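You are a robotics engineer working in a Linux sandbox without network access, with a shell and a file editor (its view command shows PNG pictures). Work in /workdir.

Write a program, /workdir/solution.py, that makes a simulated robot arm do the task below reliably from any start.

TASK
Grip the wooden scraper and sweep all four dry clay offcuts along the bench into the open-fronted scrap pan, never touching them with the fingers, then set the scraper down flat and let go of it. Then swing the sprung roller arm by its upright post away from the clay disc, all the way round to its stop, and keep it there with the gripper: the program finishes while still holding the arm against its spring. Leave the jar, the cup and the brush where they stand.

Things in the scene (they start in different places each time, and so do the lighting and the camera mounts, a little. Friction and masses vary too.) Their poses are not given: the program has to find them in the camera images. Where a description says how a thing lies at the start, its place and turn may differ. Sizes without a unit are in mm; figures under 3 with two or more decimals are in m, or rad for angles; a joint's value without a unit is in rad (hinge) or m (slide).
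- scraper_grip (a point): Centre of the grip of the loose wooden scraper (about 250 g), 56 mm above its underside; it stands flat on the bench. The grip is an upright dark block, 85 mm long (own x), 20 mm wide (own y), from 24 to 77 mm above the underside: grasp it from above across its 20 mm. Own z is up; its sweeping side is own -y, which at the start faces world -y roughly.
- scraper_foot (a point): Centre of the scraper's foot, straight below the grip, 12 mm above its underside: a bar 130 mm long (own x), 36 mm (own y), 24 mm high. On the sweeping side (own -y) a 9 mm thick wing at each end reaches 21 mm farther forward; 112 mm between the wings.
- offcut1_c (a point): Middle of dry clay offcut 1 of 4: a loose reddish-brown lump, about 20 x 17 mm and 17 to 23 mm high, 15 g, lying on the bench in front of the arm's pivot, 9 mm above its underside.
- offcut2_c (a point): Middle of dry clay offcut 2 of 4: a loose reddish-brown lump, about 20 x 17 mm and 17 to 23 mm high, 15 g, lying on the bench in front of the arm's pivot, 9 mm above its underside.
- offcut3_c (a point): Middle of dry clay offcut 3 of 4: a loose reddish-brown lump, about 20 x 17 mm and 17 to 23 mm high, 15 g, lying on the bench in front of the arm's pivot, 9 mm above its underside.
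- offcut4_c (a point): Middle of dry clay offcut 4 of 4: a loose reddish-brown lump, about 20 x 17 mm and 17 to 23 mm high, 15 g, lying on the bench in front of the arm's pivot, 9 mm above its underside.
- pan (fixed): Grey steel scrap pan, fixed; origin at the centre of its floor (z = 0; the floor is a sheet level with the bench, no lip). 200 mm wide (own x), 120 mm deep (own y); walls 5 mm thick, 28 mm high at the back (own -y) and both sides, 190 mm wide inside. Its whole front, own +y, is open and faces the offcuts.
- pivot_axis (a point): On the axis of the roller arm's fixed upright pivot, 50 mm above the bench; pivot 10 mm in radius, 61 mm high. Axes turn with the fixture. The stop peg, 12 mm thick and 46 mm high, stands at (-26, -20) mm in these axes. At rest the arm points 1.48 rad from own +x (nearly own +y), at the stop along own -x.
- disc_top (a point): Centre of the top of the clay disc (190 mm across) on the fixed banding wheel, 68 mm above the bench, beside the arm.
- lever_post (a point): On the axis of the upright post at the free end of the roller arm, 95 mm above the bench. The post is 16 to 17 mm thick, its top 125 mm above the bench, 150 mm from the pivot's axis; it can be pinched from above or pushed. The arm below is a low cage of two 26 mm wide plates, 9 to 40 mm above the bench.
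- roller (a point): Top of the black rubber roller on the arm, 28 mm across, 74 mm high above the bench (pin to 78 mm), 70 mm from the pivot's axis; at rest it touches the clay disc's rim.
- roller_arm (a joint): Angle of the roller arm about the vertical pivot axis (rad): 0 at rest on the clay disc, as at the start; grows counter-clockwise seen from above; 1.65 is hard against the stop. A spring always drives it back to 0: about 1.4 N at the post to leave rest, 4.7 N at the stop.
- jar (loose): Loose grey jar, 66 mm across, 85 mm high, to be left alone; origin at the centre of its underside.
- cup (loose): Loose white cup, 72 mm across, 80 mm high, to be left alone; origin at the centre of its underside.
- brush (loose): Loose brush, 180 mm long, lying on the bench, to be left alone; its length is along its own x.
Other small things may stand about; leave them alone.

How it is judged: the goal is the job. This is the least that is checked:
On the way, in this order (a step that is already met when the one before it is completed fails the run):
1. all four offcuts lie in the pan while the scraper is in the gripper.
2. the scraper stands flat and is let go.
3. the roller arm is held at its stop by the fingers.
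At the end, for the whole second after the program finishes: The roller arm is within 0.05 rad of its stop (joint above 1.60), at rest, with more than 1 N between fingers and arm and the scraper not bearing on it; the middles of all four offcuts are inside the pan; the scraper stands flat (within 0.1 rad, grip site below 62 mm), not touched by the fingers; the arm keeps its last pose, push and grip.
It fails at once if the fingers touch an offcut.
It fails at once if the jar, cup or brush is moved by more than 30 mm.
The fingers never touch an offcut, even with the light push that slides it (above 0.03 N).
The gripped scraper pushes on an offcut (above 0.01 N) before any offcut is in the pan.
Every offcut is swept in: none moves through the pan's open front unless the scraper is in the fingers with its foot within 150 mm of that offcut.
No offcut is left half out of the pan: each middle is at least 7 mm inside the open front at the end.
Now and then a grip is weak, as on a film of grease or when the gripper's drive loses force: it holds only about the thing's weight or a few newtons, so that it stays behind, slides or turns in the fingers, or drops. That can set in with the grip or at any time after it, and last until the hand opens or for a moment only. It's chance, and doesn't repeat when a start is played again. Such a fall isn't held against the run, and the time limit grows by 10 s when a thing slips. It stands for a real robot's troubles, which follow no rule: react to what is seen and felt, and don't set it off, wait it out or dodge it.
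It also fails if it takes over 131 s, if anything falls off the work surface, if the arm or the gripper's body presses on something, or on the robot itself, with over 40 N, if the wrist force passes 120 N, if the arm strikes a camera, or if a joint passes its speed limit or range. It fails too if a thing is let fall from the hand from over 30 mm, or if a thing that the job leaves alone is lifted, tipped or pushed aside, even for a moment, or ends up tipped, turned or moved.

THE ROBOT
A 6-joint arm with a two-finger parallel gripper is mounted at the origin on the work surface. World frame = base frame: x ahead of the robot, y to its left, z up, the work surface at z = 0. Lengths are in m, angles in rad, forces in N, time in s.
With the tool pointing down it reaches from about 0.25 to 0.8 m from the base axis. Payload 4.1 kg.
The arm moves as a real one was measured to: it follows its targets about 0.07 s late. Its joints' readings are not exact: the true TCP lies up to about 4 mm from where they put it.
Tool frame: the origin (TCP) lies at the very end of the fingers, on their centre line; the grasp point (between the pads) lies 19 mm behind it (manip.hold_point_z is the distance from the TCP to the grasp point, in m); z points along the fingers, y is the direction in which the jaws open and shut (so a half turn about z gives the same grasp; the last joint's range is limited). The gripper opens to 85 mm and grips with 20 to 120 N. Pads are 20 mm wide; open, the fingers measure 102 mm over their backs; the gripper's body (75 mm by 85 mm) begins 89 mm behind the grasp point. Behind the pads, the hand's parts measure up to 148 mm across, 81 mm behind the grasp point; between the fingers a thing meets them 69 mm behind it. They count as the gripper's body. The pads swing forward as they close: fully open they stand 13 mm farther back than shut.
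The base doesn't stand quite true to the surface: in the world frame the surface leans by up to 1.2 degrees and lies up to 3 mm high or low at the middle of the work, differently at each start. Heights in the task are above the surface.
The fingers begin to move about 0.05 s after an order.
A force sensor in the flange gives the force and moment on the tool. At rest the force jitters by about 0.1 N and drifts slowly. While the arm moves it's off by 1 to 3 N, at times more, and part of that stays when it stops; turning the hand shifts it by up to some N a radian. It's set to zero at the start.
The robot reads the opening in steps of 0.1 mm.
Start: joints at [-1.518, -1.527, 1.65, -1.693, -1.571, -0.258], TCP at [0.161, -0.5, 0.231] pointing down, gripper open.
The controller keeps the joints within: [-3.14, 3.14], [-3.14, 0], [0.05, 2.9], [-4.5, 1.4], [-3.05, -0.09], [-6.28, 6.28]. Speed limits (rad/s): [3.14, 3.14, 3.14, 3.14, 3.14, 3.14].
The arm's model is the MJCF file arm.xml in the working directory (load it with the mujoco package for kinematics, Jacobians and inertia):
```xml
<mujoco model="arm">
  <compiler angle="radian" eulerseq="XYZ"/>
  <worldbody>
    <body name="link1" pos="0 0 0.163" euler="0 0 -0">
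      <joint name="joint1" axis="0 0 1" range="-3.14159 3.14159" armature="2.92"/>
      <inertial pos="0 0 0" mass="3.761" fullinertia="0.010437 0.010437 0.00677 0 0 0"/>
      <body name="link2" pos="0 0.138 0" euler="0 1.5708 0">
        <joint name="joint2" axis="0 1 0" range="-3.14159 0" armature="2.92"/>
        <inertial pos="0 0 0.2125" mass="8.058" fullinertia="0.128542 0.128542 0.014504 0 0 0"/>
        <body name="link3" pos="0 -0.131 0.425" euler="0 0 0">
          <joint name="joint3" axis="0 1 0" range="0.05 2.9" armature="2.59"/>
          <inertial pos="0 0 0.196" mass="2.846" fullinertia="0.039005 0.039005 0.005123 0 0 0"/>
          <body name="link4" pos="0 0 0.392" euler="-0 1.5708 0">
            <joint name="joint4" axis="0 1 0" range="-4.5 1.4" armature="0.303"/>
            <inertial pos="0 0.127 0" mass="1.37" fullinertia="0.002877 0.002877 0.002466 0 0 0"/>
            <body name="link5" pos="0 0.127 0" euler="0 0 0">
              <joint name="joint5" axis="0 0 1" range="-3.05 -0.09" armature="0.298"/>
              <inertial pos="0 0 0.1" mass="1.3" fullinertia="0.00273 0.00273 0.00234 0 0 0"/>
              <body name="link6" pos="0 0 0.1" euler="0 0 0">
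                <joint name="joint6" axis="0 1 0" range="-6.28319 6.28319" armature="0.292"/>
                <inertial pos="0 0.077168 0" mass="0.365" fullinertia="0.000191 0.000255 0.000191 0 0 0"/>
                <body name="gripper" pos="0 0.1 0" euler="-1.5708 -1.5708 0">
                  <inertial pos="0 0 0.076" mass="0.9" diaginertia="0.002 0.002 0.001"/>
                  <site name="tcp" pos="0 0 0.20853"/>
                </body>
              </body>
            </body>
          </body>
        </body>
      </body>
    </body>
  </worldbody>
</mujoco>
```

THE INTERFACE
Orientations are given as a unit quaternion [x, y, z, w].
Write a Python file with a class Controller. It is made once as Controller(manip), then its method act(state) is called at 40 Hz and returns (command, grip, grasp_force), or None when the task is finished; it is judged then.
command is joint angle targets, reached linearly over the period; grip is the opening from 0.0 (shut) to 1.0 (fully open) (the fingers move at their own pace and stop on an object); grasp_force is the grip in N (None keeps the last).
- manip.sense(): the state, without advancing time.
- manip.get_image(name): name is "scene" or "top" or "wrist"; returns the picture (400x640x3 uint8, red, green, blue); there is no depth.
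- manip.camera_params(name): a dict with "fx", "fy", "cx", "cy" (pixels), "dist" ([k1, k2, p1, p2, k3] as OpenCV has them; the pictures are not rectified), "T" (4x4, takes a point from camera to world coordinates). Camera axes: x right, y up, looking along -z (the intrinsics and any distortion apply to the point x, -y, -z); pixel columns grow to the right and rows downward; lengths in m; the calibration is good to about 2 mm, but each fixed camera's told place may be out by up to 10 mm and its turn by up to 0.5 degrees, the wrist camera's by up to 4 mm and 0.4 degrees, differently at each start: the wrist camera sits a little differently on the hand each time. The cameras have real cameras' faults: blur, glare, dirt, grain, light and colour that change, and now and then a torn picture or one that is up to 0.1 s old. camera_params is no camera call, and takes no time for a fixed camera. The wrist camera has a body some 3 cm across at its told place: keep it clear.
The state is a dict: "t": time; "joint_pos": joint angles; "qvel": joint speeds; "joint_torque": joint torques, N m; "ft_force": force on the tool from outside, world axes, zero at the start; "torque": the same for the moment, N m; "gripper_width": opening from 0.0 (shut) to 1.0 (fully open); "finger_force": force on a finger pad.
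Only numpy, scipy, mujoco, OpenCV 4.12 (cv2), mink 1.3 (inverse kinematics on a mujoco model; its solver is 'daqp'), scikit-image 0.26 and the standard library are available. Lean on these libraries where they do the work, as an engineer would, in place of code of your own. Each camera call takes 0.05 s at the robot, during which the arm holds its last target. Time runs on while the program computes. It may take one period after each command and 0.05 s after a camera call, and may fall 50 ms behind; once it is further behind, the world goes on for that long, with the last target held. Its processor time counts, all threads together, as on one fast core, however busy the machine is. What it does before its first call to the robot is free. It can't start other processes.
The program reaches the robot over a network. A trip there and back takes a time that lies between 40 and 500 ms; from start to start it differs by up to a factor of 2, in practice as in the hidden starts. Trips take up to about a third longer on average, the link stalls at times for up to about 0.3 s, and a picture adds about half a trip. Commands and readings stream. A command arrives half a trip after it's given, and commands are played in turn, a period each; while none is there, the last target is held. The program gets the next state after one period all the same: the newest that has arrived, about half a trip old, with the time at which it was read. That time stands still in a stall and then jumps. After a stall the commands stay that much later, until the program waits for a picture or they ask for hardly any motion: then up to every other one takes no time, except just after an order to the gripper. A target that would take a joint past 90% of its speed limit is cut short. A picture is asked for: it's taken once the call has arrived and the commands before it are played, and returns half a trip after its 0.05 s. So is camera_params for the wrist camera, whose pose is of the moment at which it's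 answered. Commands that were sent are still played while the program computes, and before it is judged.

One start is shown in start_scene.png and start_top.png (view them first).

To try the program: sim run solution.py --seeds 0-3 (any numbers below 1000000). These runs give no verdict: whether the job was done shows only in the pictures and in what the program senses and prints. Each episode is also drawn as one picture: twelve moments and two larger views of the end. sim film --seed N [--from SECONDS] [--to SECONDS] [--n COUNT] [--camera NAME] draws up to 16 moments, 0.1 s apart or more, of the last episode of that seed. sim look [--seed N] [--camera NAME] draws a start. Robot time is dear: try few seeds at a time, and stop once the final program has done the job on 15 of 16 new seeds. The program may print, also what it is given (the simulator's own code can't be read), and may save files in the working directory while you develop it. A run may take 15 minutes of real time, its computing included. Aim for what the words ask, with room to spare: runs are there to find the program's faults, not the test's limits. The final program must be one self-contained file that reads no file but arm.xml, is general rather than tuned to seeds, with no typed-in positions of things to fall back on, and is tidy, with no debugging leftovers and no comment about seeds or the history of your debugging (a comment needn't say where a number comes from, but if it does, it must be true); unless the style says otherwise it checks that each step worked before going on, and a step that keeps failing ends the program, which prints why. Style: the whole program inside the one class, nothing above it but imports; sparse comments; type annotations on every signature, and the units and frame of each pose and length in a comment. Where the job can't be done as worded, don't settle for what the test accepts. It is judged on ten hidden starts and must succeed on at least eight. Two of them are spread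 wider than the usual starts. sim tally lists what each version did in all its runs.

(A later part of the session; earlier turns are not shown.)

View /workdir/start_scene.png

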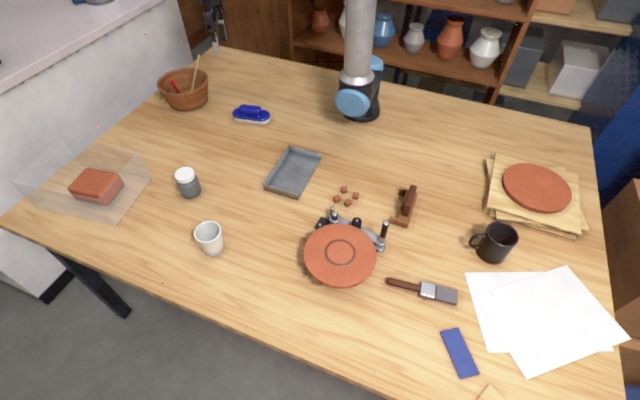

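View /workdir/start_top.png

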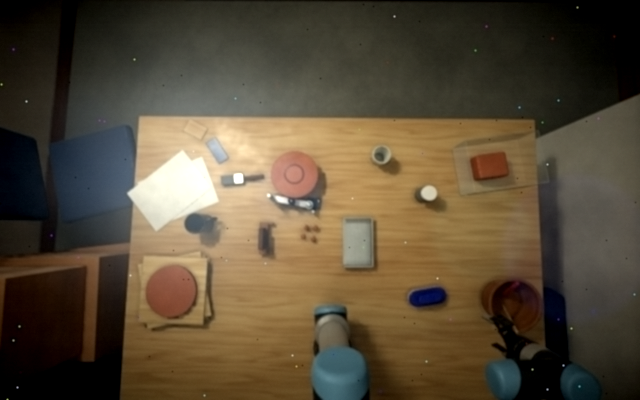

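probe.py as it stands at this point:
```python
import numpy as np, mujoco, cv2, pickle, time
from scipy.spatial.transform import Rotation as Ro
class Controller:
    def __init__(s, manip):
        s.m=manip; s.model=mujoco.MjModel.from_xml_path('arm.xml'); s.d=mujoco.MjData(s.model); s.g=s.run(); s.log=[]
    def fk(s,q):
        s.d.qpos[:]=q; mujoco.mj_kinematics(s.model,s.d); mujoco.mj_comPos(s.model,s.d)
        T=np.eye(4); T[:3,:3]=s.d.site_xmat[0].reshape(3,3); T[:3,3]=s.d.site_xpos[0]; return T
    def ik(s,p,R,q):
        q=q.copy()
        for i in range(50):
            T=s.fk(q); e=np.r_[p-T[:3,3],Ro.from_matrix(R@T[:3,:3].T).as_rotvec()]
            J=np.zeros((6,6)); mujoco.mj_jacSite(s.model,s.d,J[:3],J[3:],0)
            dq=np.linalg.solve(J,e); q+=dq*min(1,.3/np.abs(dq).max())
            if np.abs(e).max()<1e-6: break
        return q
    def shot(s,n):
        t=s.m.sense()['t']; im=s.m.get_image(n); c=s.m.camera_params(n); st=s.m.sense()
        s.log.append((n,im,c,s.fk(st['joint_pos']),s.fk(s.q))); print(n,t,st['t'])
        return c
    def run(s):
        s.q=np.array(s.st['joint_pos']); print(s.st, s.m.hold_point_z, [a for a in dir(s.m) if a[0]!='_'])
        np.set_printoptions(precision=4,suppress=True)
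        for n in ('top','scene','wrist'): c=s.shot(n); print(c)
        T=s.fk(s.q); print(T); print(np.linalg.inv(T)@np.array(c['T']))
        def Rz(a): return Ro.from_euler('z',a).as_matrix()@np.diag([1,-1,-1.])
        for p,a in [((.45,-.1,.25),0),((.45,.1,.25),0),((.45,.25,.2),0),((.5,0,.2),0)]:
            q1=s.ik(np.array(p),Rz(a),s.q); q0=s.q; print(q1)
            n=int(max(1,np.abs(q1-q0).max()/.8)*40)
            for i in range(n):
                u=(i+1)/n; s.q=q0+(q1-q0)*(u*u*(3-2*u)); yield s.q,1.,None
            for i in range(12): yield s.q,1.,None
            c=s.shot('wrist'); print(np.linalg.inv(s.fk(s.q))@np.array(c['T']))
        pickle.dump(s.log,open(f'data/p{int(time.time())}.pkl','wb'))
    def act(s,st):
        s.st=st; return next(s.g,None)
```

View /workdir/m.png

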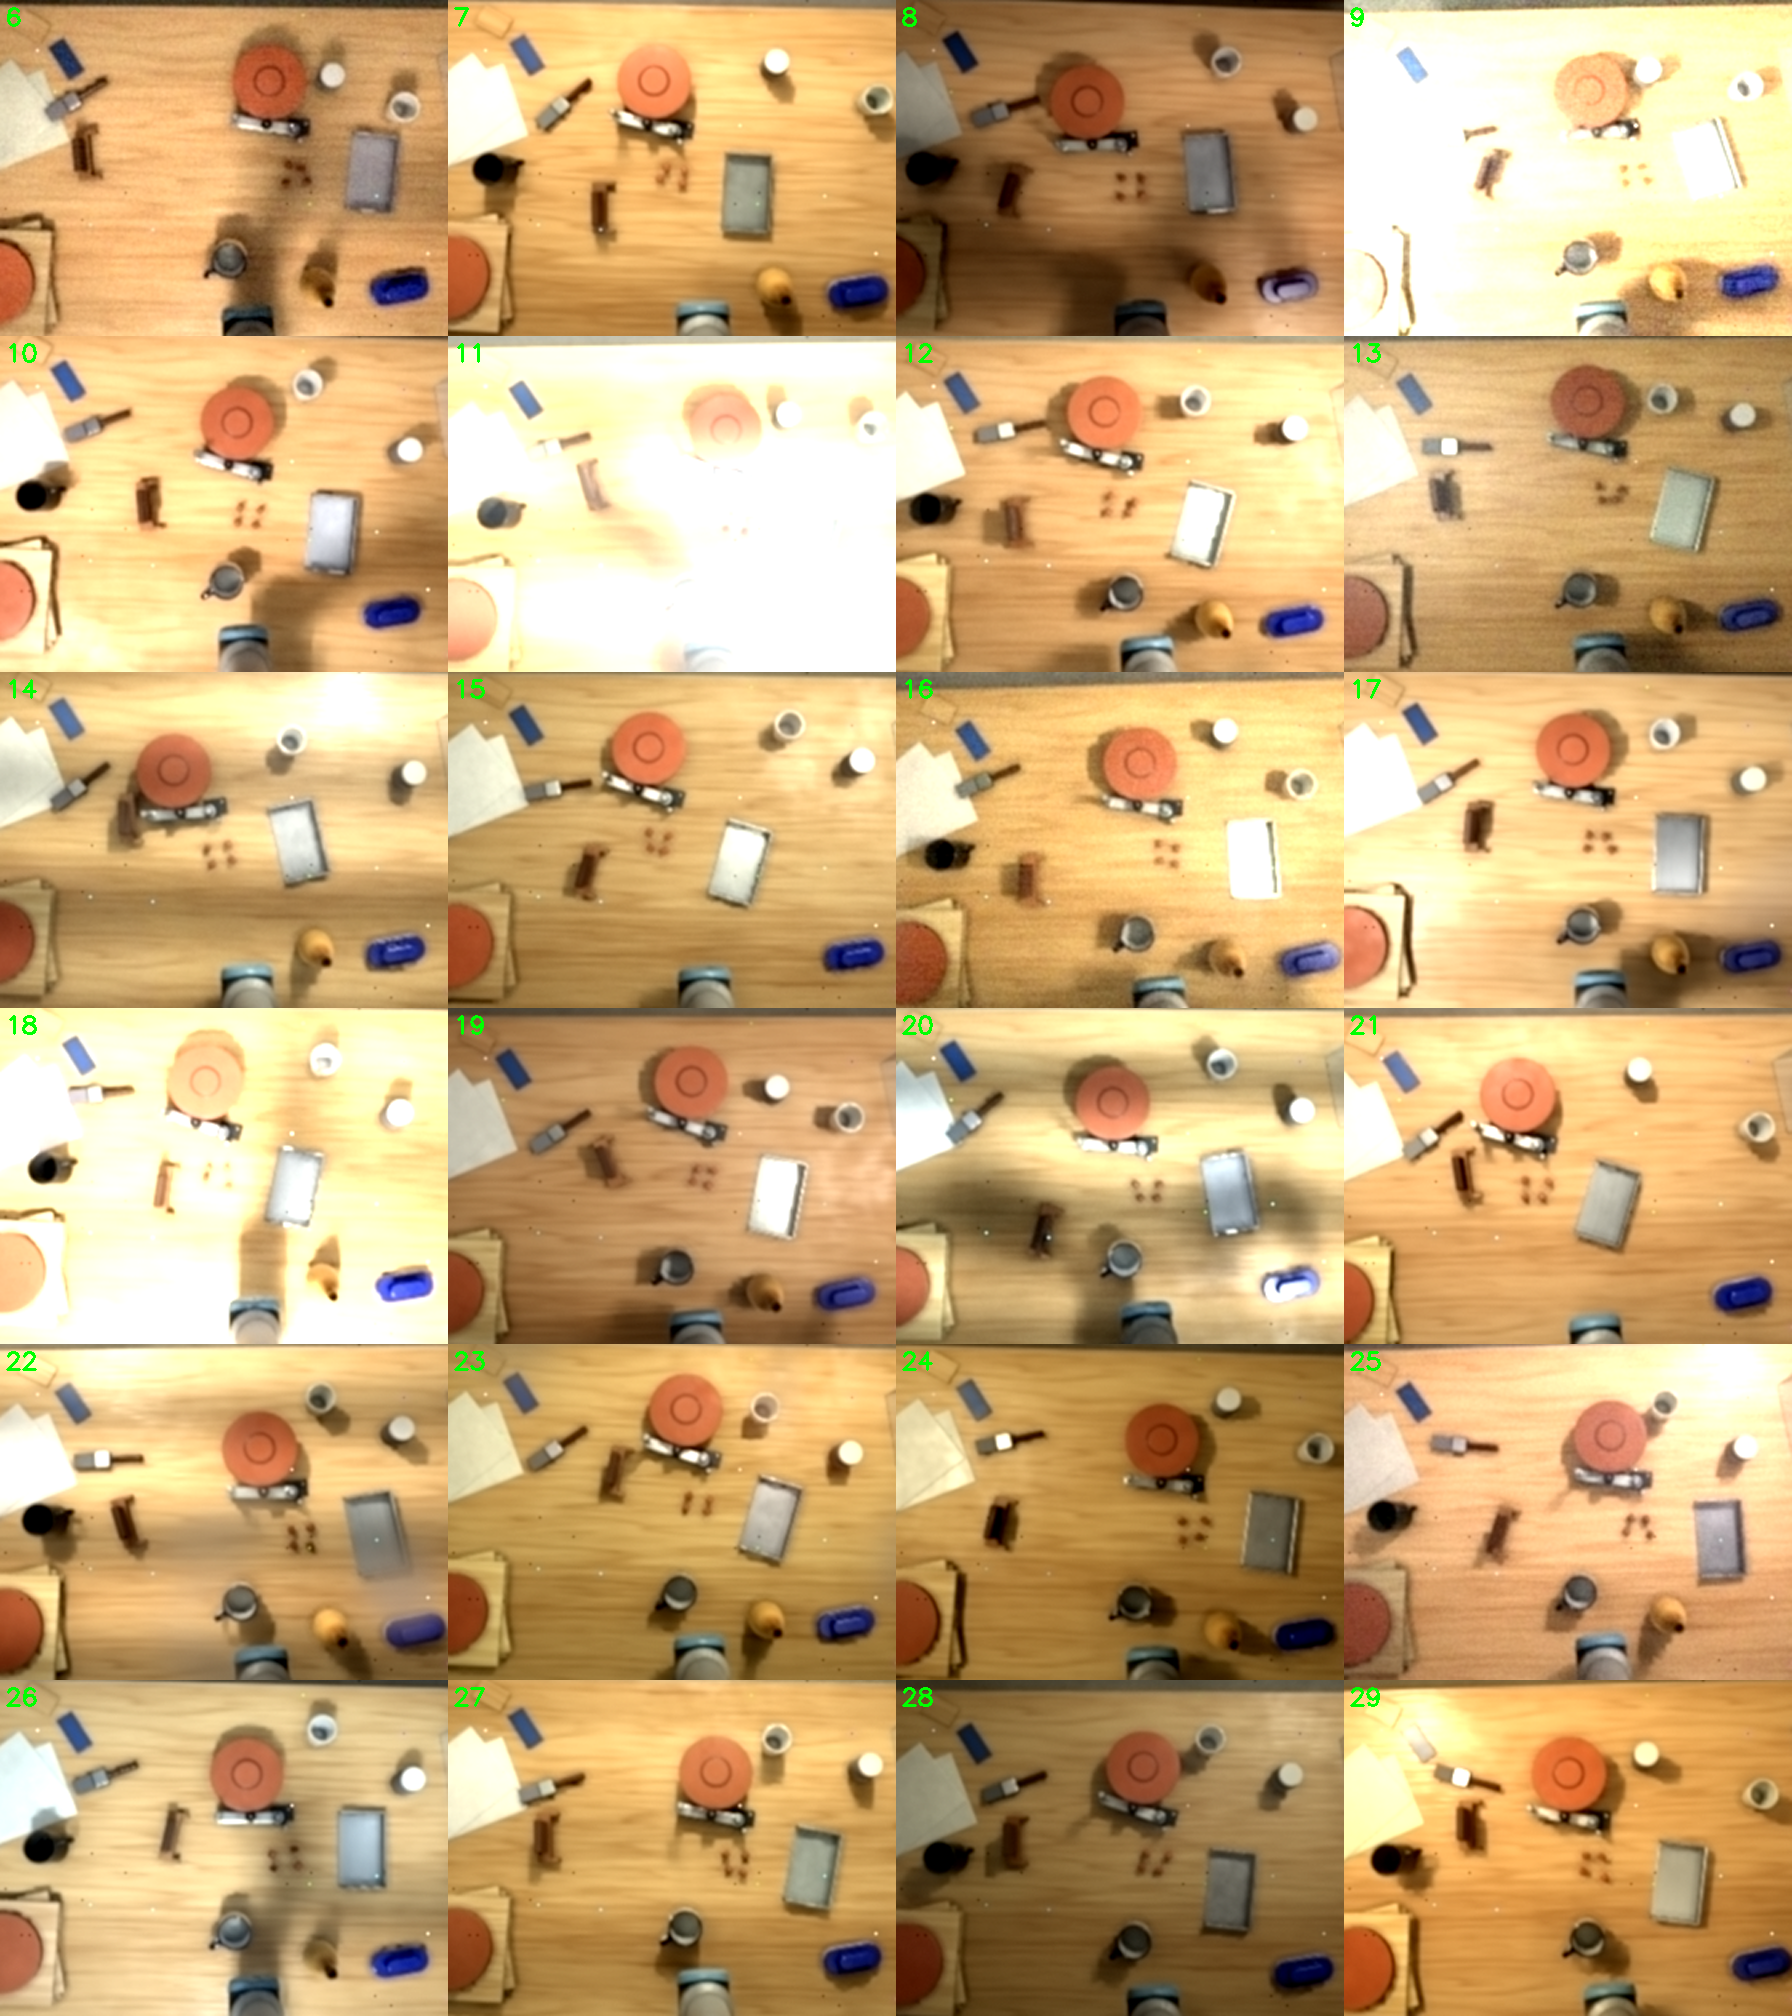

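```bash
cd /workdir; rm data/*; python - <<'E'
s=open('probe.py').read()
s=s.replace("""        for n in ('top','scene','wrist'): c=s.shot(n); print(c)
        T=s.fk(s.q); print(T); print(np.linalg.inv(T)@np.array(c['T']))
""","""        c=s.m.camera_params('wrist'); s.c=c; s.mount=np.linalg.inv(s.fk(s.q))@c['T']; print(s.mount[:3].ravel(),c['fx'],c['cx'],c['dist'])
""")
s=s.replace("[((.45,-.1,.25),0),((.45,.1,.25),0),((.45,.25,.2),0),((.5,0,.2),0)]","[((.42,-.15,.28),0),((.42,.2,.28),0),((.44,.27,.19),0),((.6,.15,.19),-1.57),((.5,.02,.19),0),((.4,-.17,.19),0)]")
s=s.replace("c=s.shot('wrist'); print(np.linalg.inv(s.fk(s.q))@np.array(c['T']))","im=s.m.get_image('wrist'); st=s.m.sense(); s.log.append((im,s.c,s.fk(s.q),s.mount)); print(st['t'],(s.fk(st['joint_pos'])-s.fk(s.q))[:3,3],st['ft_force'])")
s=s.replace("; print(q1)","").replace("; print(s.st, s.m.hold_point_z, [a for a in dir(s.m) if a[0]!='_'])","").replace("/.8)*40","/1.0)*40").replace("range(12)","range(8)")
open('probe.py','w').write(s)
E
for s in 14 11 9 20 28 1; do sim run probe.py --seeds $s | grep -v drawn; mv data/p*.pkl data/s$s.pkl; done
cat > mont.py <<'E'
import cv2,numpy as np,pickle,sys
rows=[]
for s in sys.argv[1:]:
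    L=pickle.load(open(f'data/s{s}.pkl','rb')); ims=[l[0][:,:,::-1] for l in L]
    rows+=[np.hstack(ims[:3]),np.hstack(ims[3:6])]
cv2.imwrite('m.png',np.vstack(rows))
E
python mont.py 14 11; cp m.png m1.png; python mont.py 9 20; cp m.png m2.png; python mont.py 28 1
```

View /workdir/m1.png

View /workdir/m2.png

View /workdir/m.png

```text
seed 14: ran (13.69 s)
  peaks (forces smoothed over 0.04 s; joint_speed as a share of its limit): {'wrist_N': 3.08, 'joint_speed': 0.48}
  printed:
    [-0.      0.9691  0.2466  0.0729  1.     -0.0001  0.0003 -0.009   0.0003
      0.2466 -0.9691 -0.187 ] 193.41333333333333 324.12666666666667 [0. 0. 0. 0. 0.]
    2.0083 [ 0.  0. -0.] [ 0.3372 -0.1009 -0.4806]
    3.7917 [-0.  0. -0.] [ 0.2782  0.2994 -0.0037]
    5.6333 [ 0. -0. -0.] [ 0.7627  0.1129 -0.2263]
    7.75 [ 0. -0. -0.] [-0.2003  0.7163 -0.5435]
    10.3833 [ 0. -0.  0.] [ 0.5836  0.237  -0.4801]
    12.2 [ 0. -0.  0.] [ 0.762   0.2411 -0.4791]
1 run
seed 11: ran (12.56 s)
  peaks (forces smoothed over 0.04 s; joint_speed as a share of its limit): {'wrist_N': 2.86, 'joint_speed': 0.48}
  printed:
    [-0.0001  0.9691  0.2467  0.0729  1.     -0.      0.0004 -0.009   0.0004
      0.2467 -0.9691 -0.187 ] 193.41333333333333 324.12666666666667 [0. 0. 0. 0. 0.]
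    1.7667 [-0.  0. -0.] [1.5974 0.6246 0.4249]
    3.4167 [-0. -0. -0.] [2.0645 0.6734 0.0174]
    5.0667 [ 0. -0.  0.] [2.3687 1.1296 0.2479]
    7.025 [0. 0. 0.] [-0.6375  0.2133 -0.3919]
    9.4833 [-0.  0.  0.] [1.9596 0.7484 0.3887]
    11.125 [ 0. -0.  0.] [2.2798 0.7037 0.166 ]
1 run
seed 9: ran (13.43 s)
  peaks (forces smoothed over 0.04 s; joint_speed as a share of its limit): {'wrist_N': 4.58, 'joint_speed': 0.48}
  printed:
    [-0.0001  0.9691  0.2466  0.0729  1.     -0.      0.0004 -0.009   0.0004
      0.2466 -0.9691 -0.187 ] 193.41333333333333 324.12666666666667 [0. 0. 0. 0. 0.]
    1.9417 [ 0.  0. -0.] [-1.0162  2.6566 -0.9013]
    3.7167 [0. 0. 0.] [-0.9616  2.4629 -0.3475]
    5.4833 [ 0. -0.  0.] [-1.1597  2.8053 -0.1693]
    7.5833 [-0. -0. -0.] [-0.4467 -0.6989 -0.5387]
    10.175 [ 0. -0. -0.] [-1.1291  2.8519 -0.3325]
    11.9667 [ 0.  0. -0.] [-1.0496  2.3295 -0.4123]
1 run
seed 20: ran (13.52 s)
  peaks (forces smoothed over 0.04 s; joint_speed as a share of its limit): {'wrist_N': 2.89, 'joint_speed': 0.48}
  printed:
    [-0.      0.9691  0.2466  0.0729  1.     -0.0001  0.0004 -0.009   0.0004
      0.2466 -0.9691 -0.187 ] 193.41333333333333 324.12666666666667 [0. 0. 0. 0. 0.]
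    1.975 [-0. -0.  0.] [-3.7868 -4.7042  0.5499]
    3.8 [-0.  0. -0.] [-3.2923 -4.63    0.338 ]
    5.5583 [ 0. -0.  0.] [-3.8106 -4.5321  0.2458]
    7.675 [-0.  0. -0.] [ 1.3644  0.0486 -0.0687]
    10.2667 [-0.  0. -0.] [-3.726  -4.2338  0.1851]
    12.05 [-0. -0.  0.] [-3.6575 -4.2329  0.2308]
1 run
seed 28: ran (12.61 s)
  peaks (forces smoothed over 0.04 s; joint_speed as a share of its limit): {'wrist_N': 3.1, 'joint_speed': 0.48}
  printed:
    [-0.      0.9691  0.2466  0.0729  1.     -0.0001  0.0004 -0.009   0.0004
      0.2466 -0.9691 -0.187 ] 193.41333333333333 324.12666666666667 [0. 0. 0. 0. 0.]
    1.7917 [-0.  0.  0.] [ 0.1143  1.128  -0.2823]
    3.45 [-0. -0.  0.] [0.4181 1.0782 0.0202]
    5.1 [ 0. -0. -0.] [0.2925 1.2997 0.2556]
    7.0583 [0. 0. 0.] [-0.0839 -0.0599 -0.0073]
    9.525 [-0. -0. -0.] [-0.1212  1.1348  0.117 ]
    11.175 [-0. -0. -0.] [0.5525 1.2821 0.6081]
1 run
seed 1: ran (12.49 s)
  peaks (forces smoothed over 0.04 s; joint_speed as a share of its limit): {'wrist_N': 2.87, 'joint_speed': 0.48}
  printed:
    [-0.      0.9691  0.2466  0.0729  1.     -0.0001  0.0004 -0.009   0.0004
      0.2466 -0.9691 -0.187 ] 193.41333333333333 324.12666666666667 [0. 0. 0. 0. 0.]
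    1.7667 [0. 0. 0.] [1.8639 4.8932 0.0952]
    3.4083 [-0.  0.  0.] [1.7997 4.8948 0.0556]
    5.0417 [ 0. -0.  0.] [1.4858 5.1752 0.553 ]
    6.9667 [ 0. -0.  0.] [-0.9643 -0.2341  0.4818]
    9.425 [-0.  0.  0.] [1.5967 5.1997 0.0796]
    11.0583 [-0. -0. -0.] [ 1.9732  5.0826 -0.0123]
1 run
```

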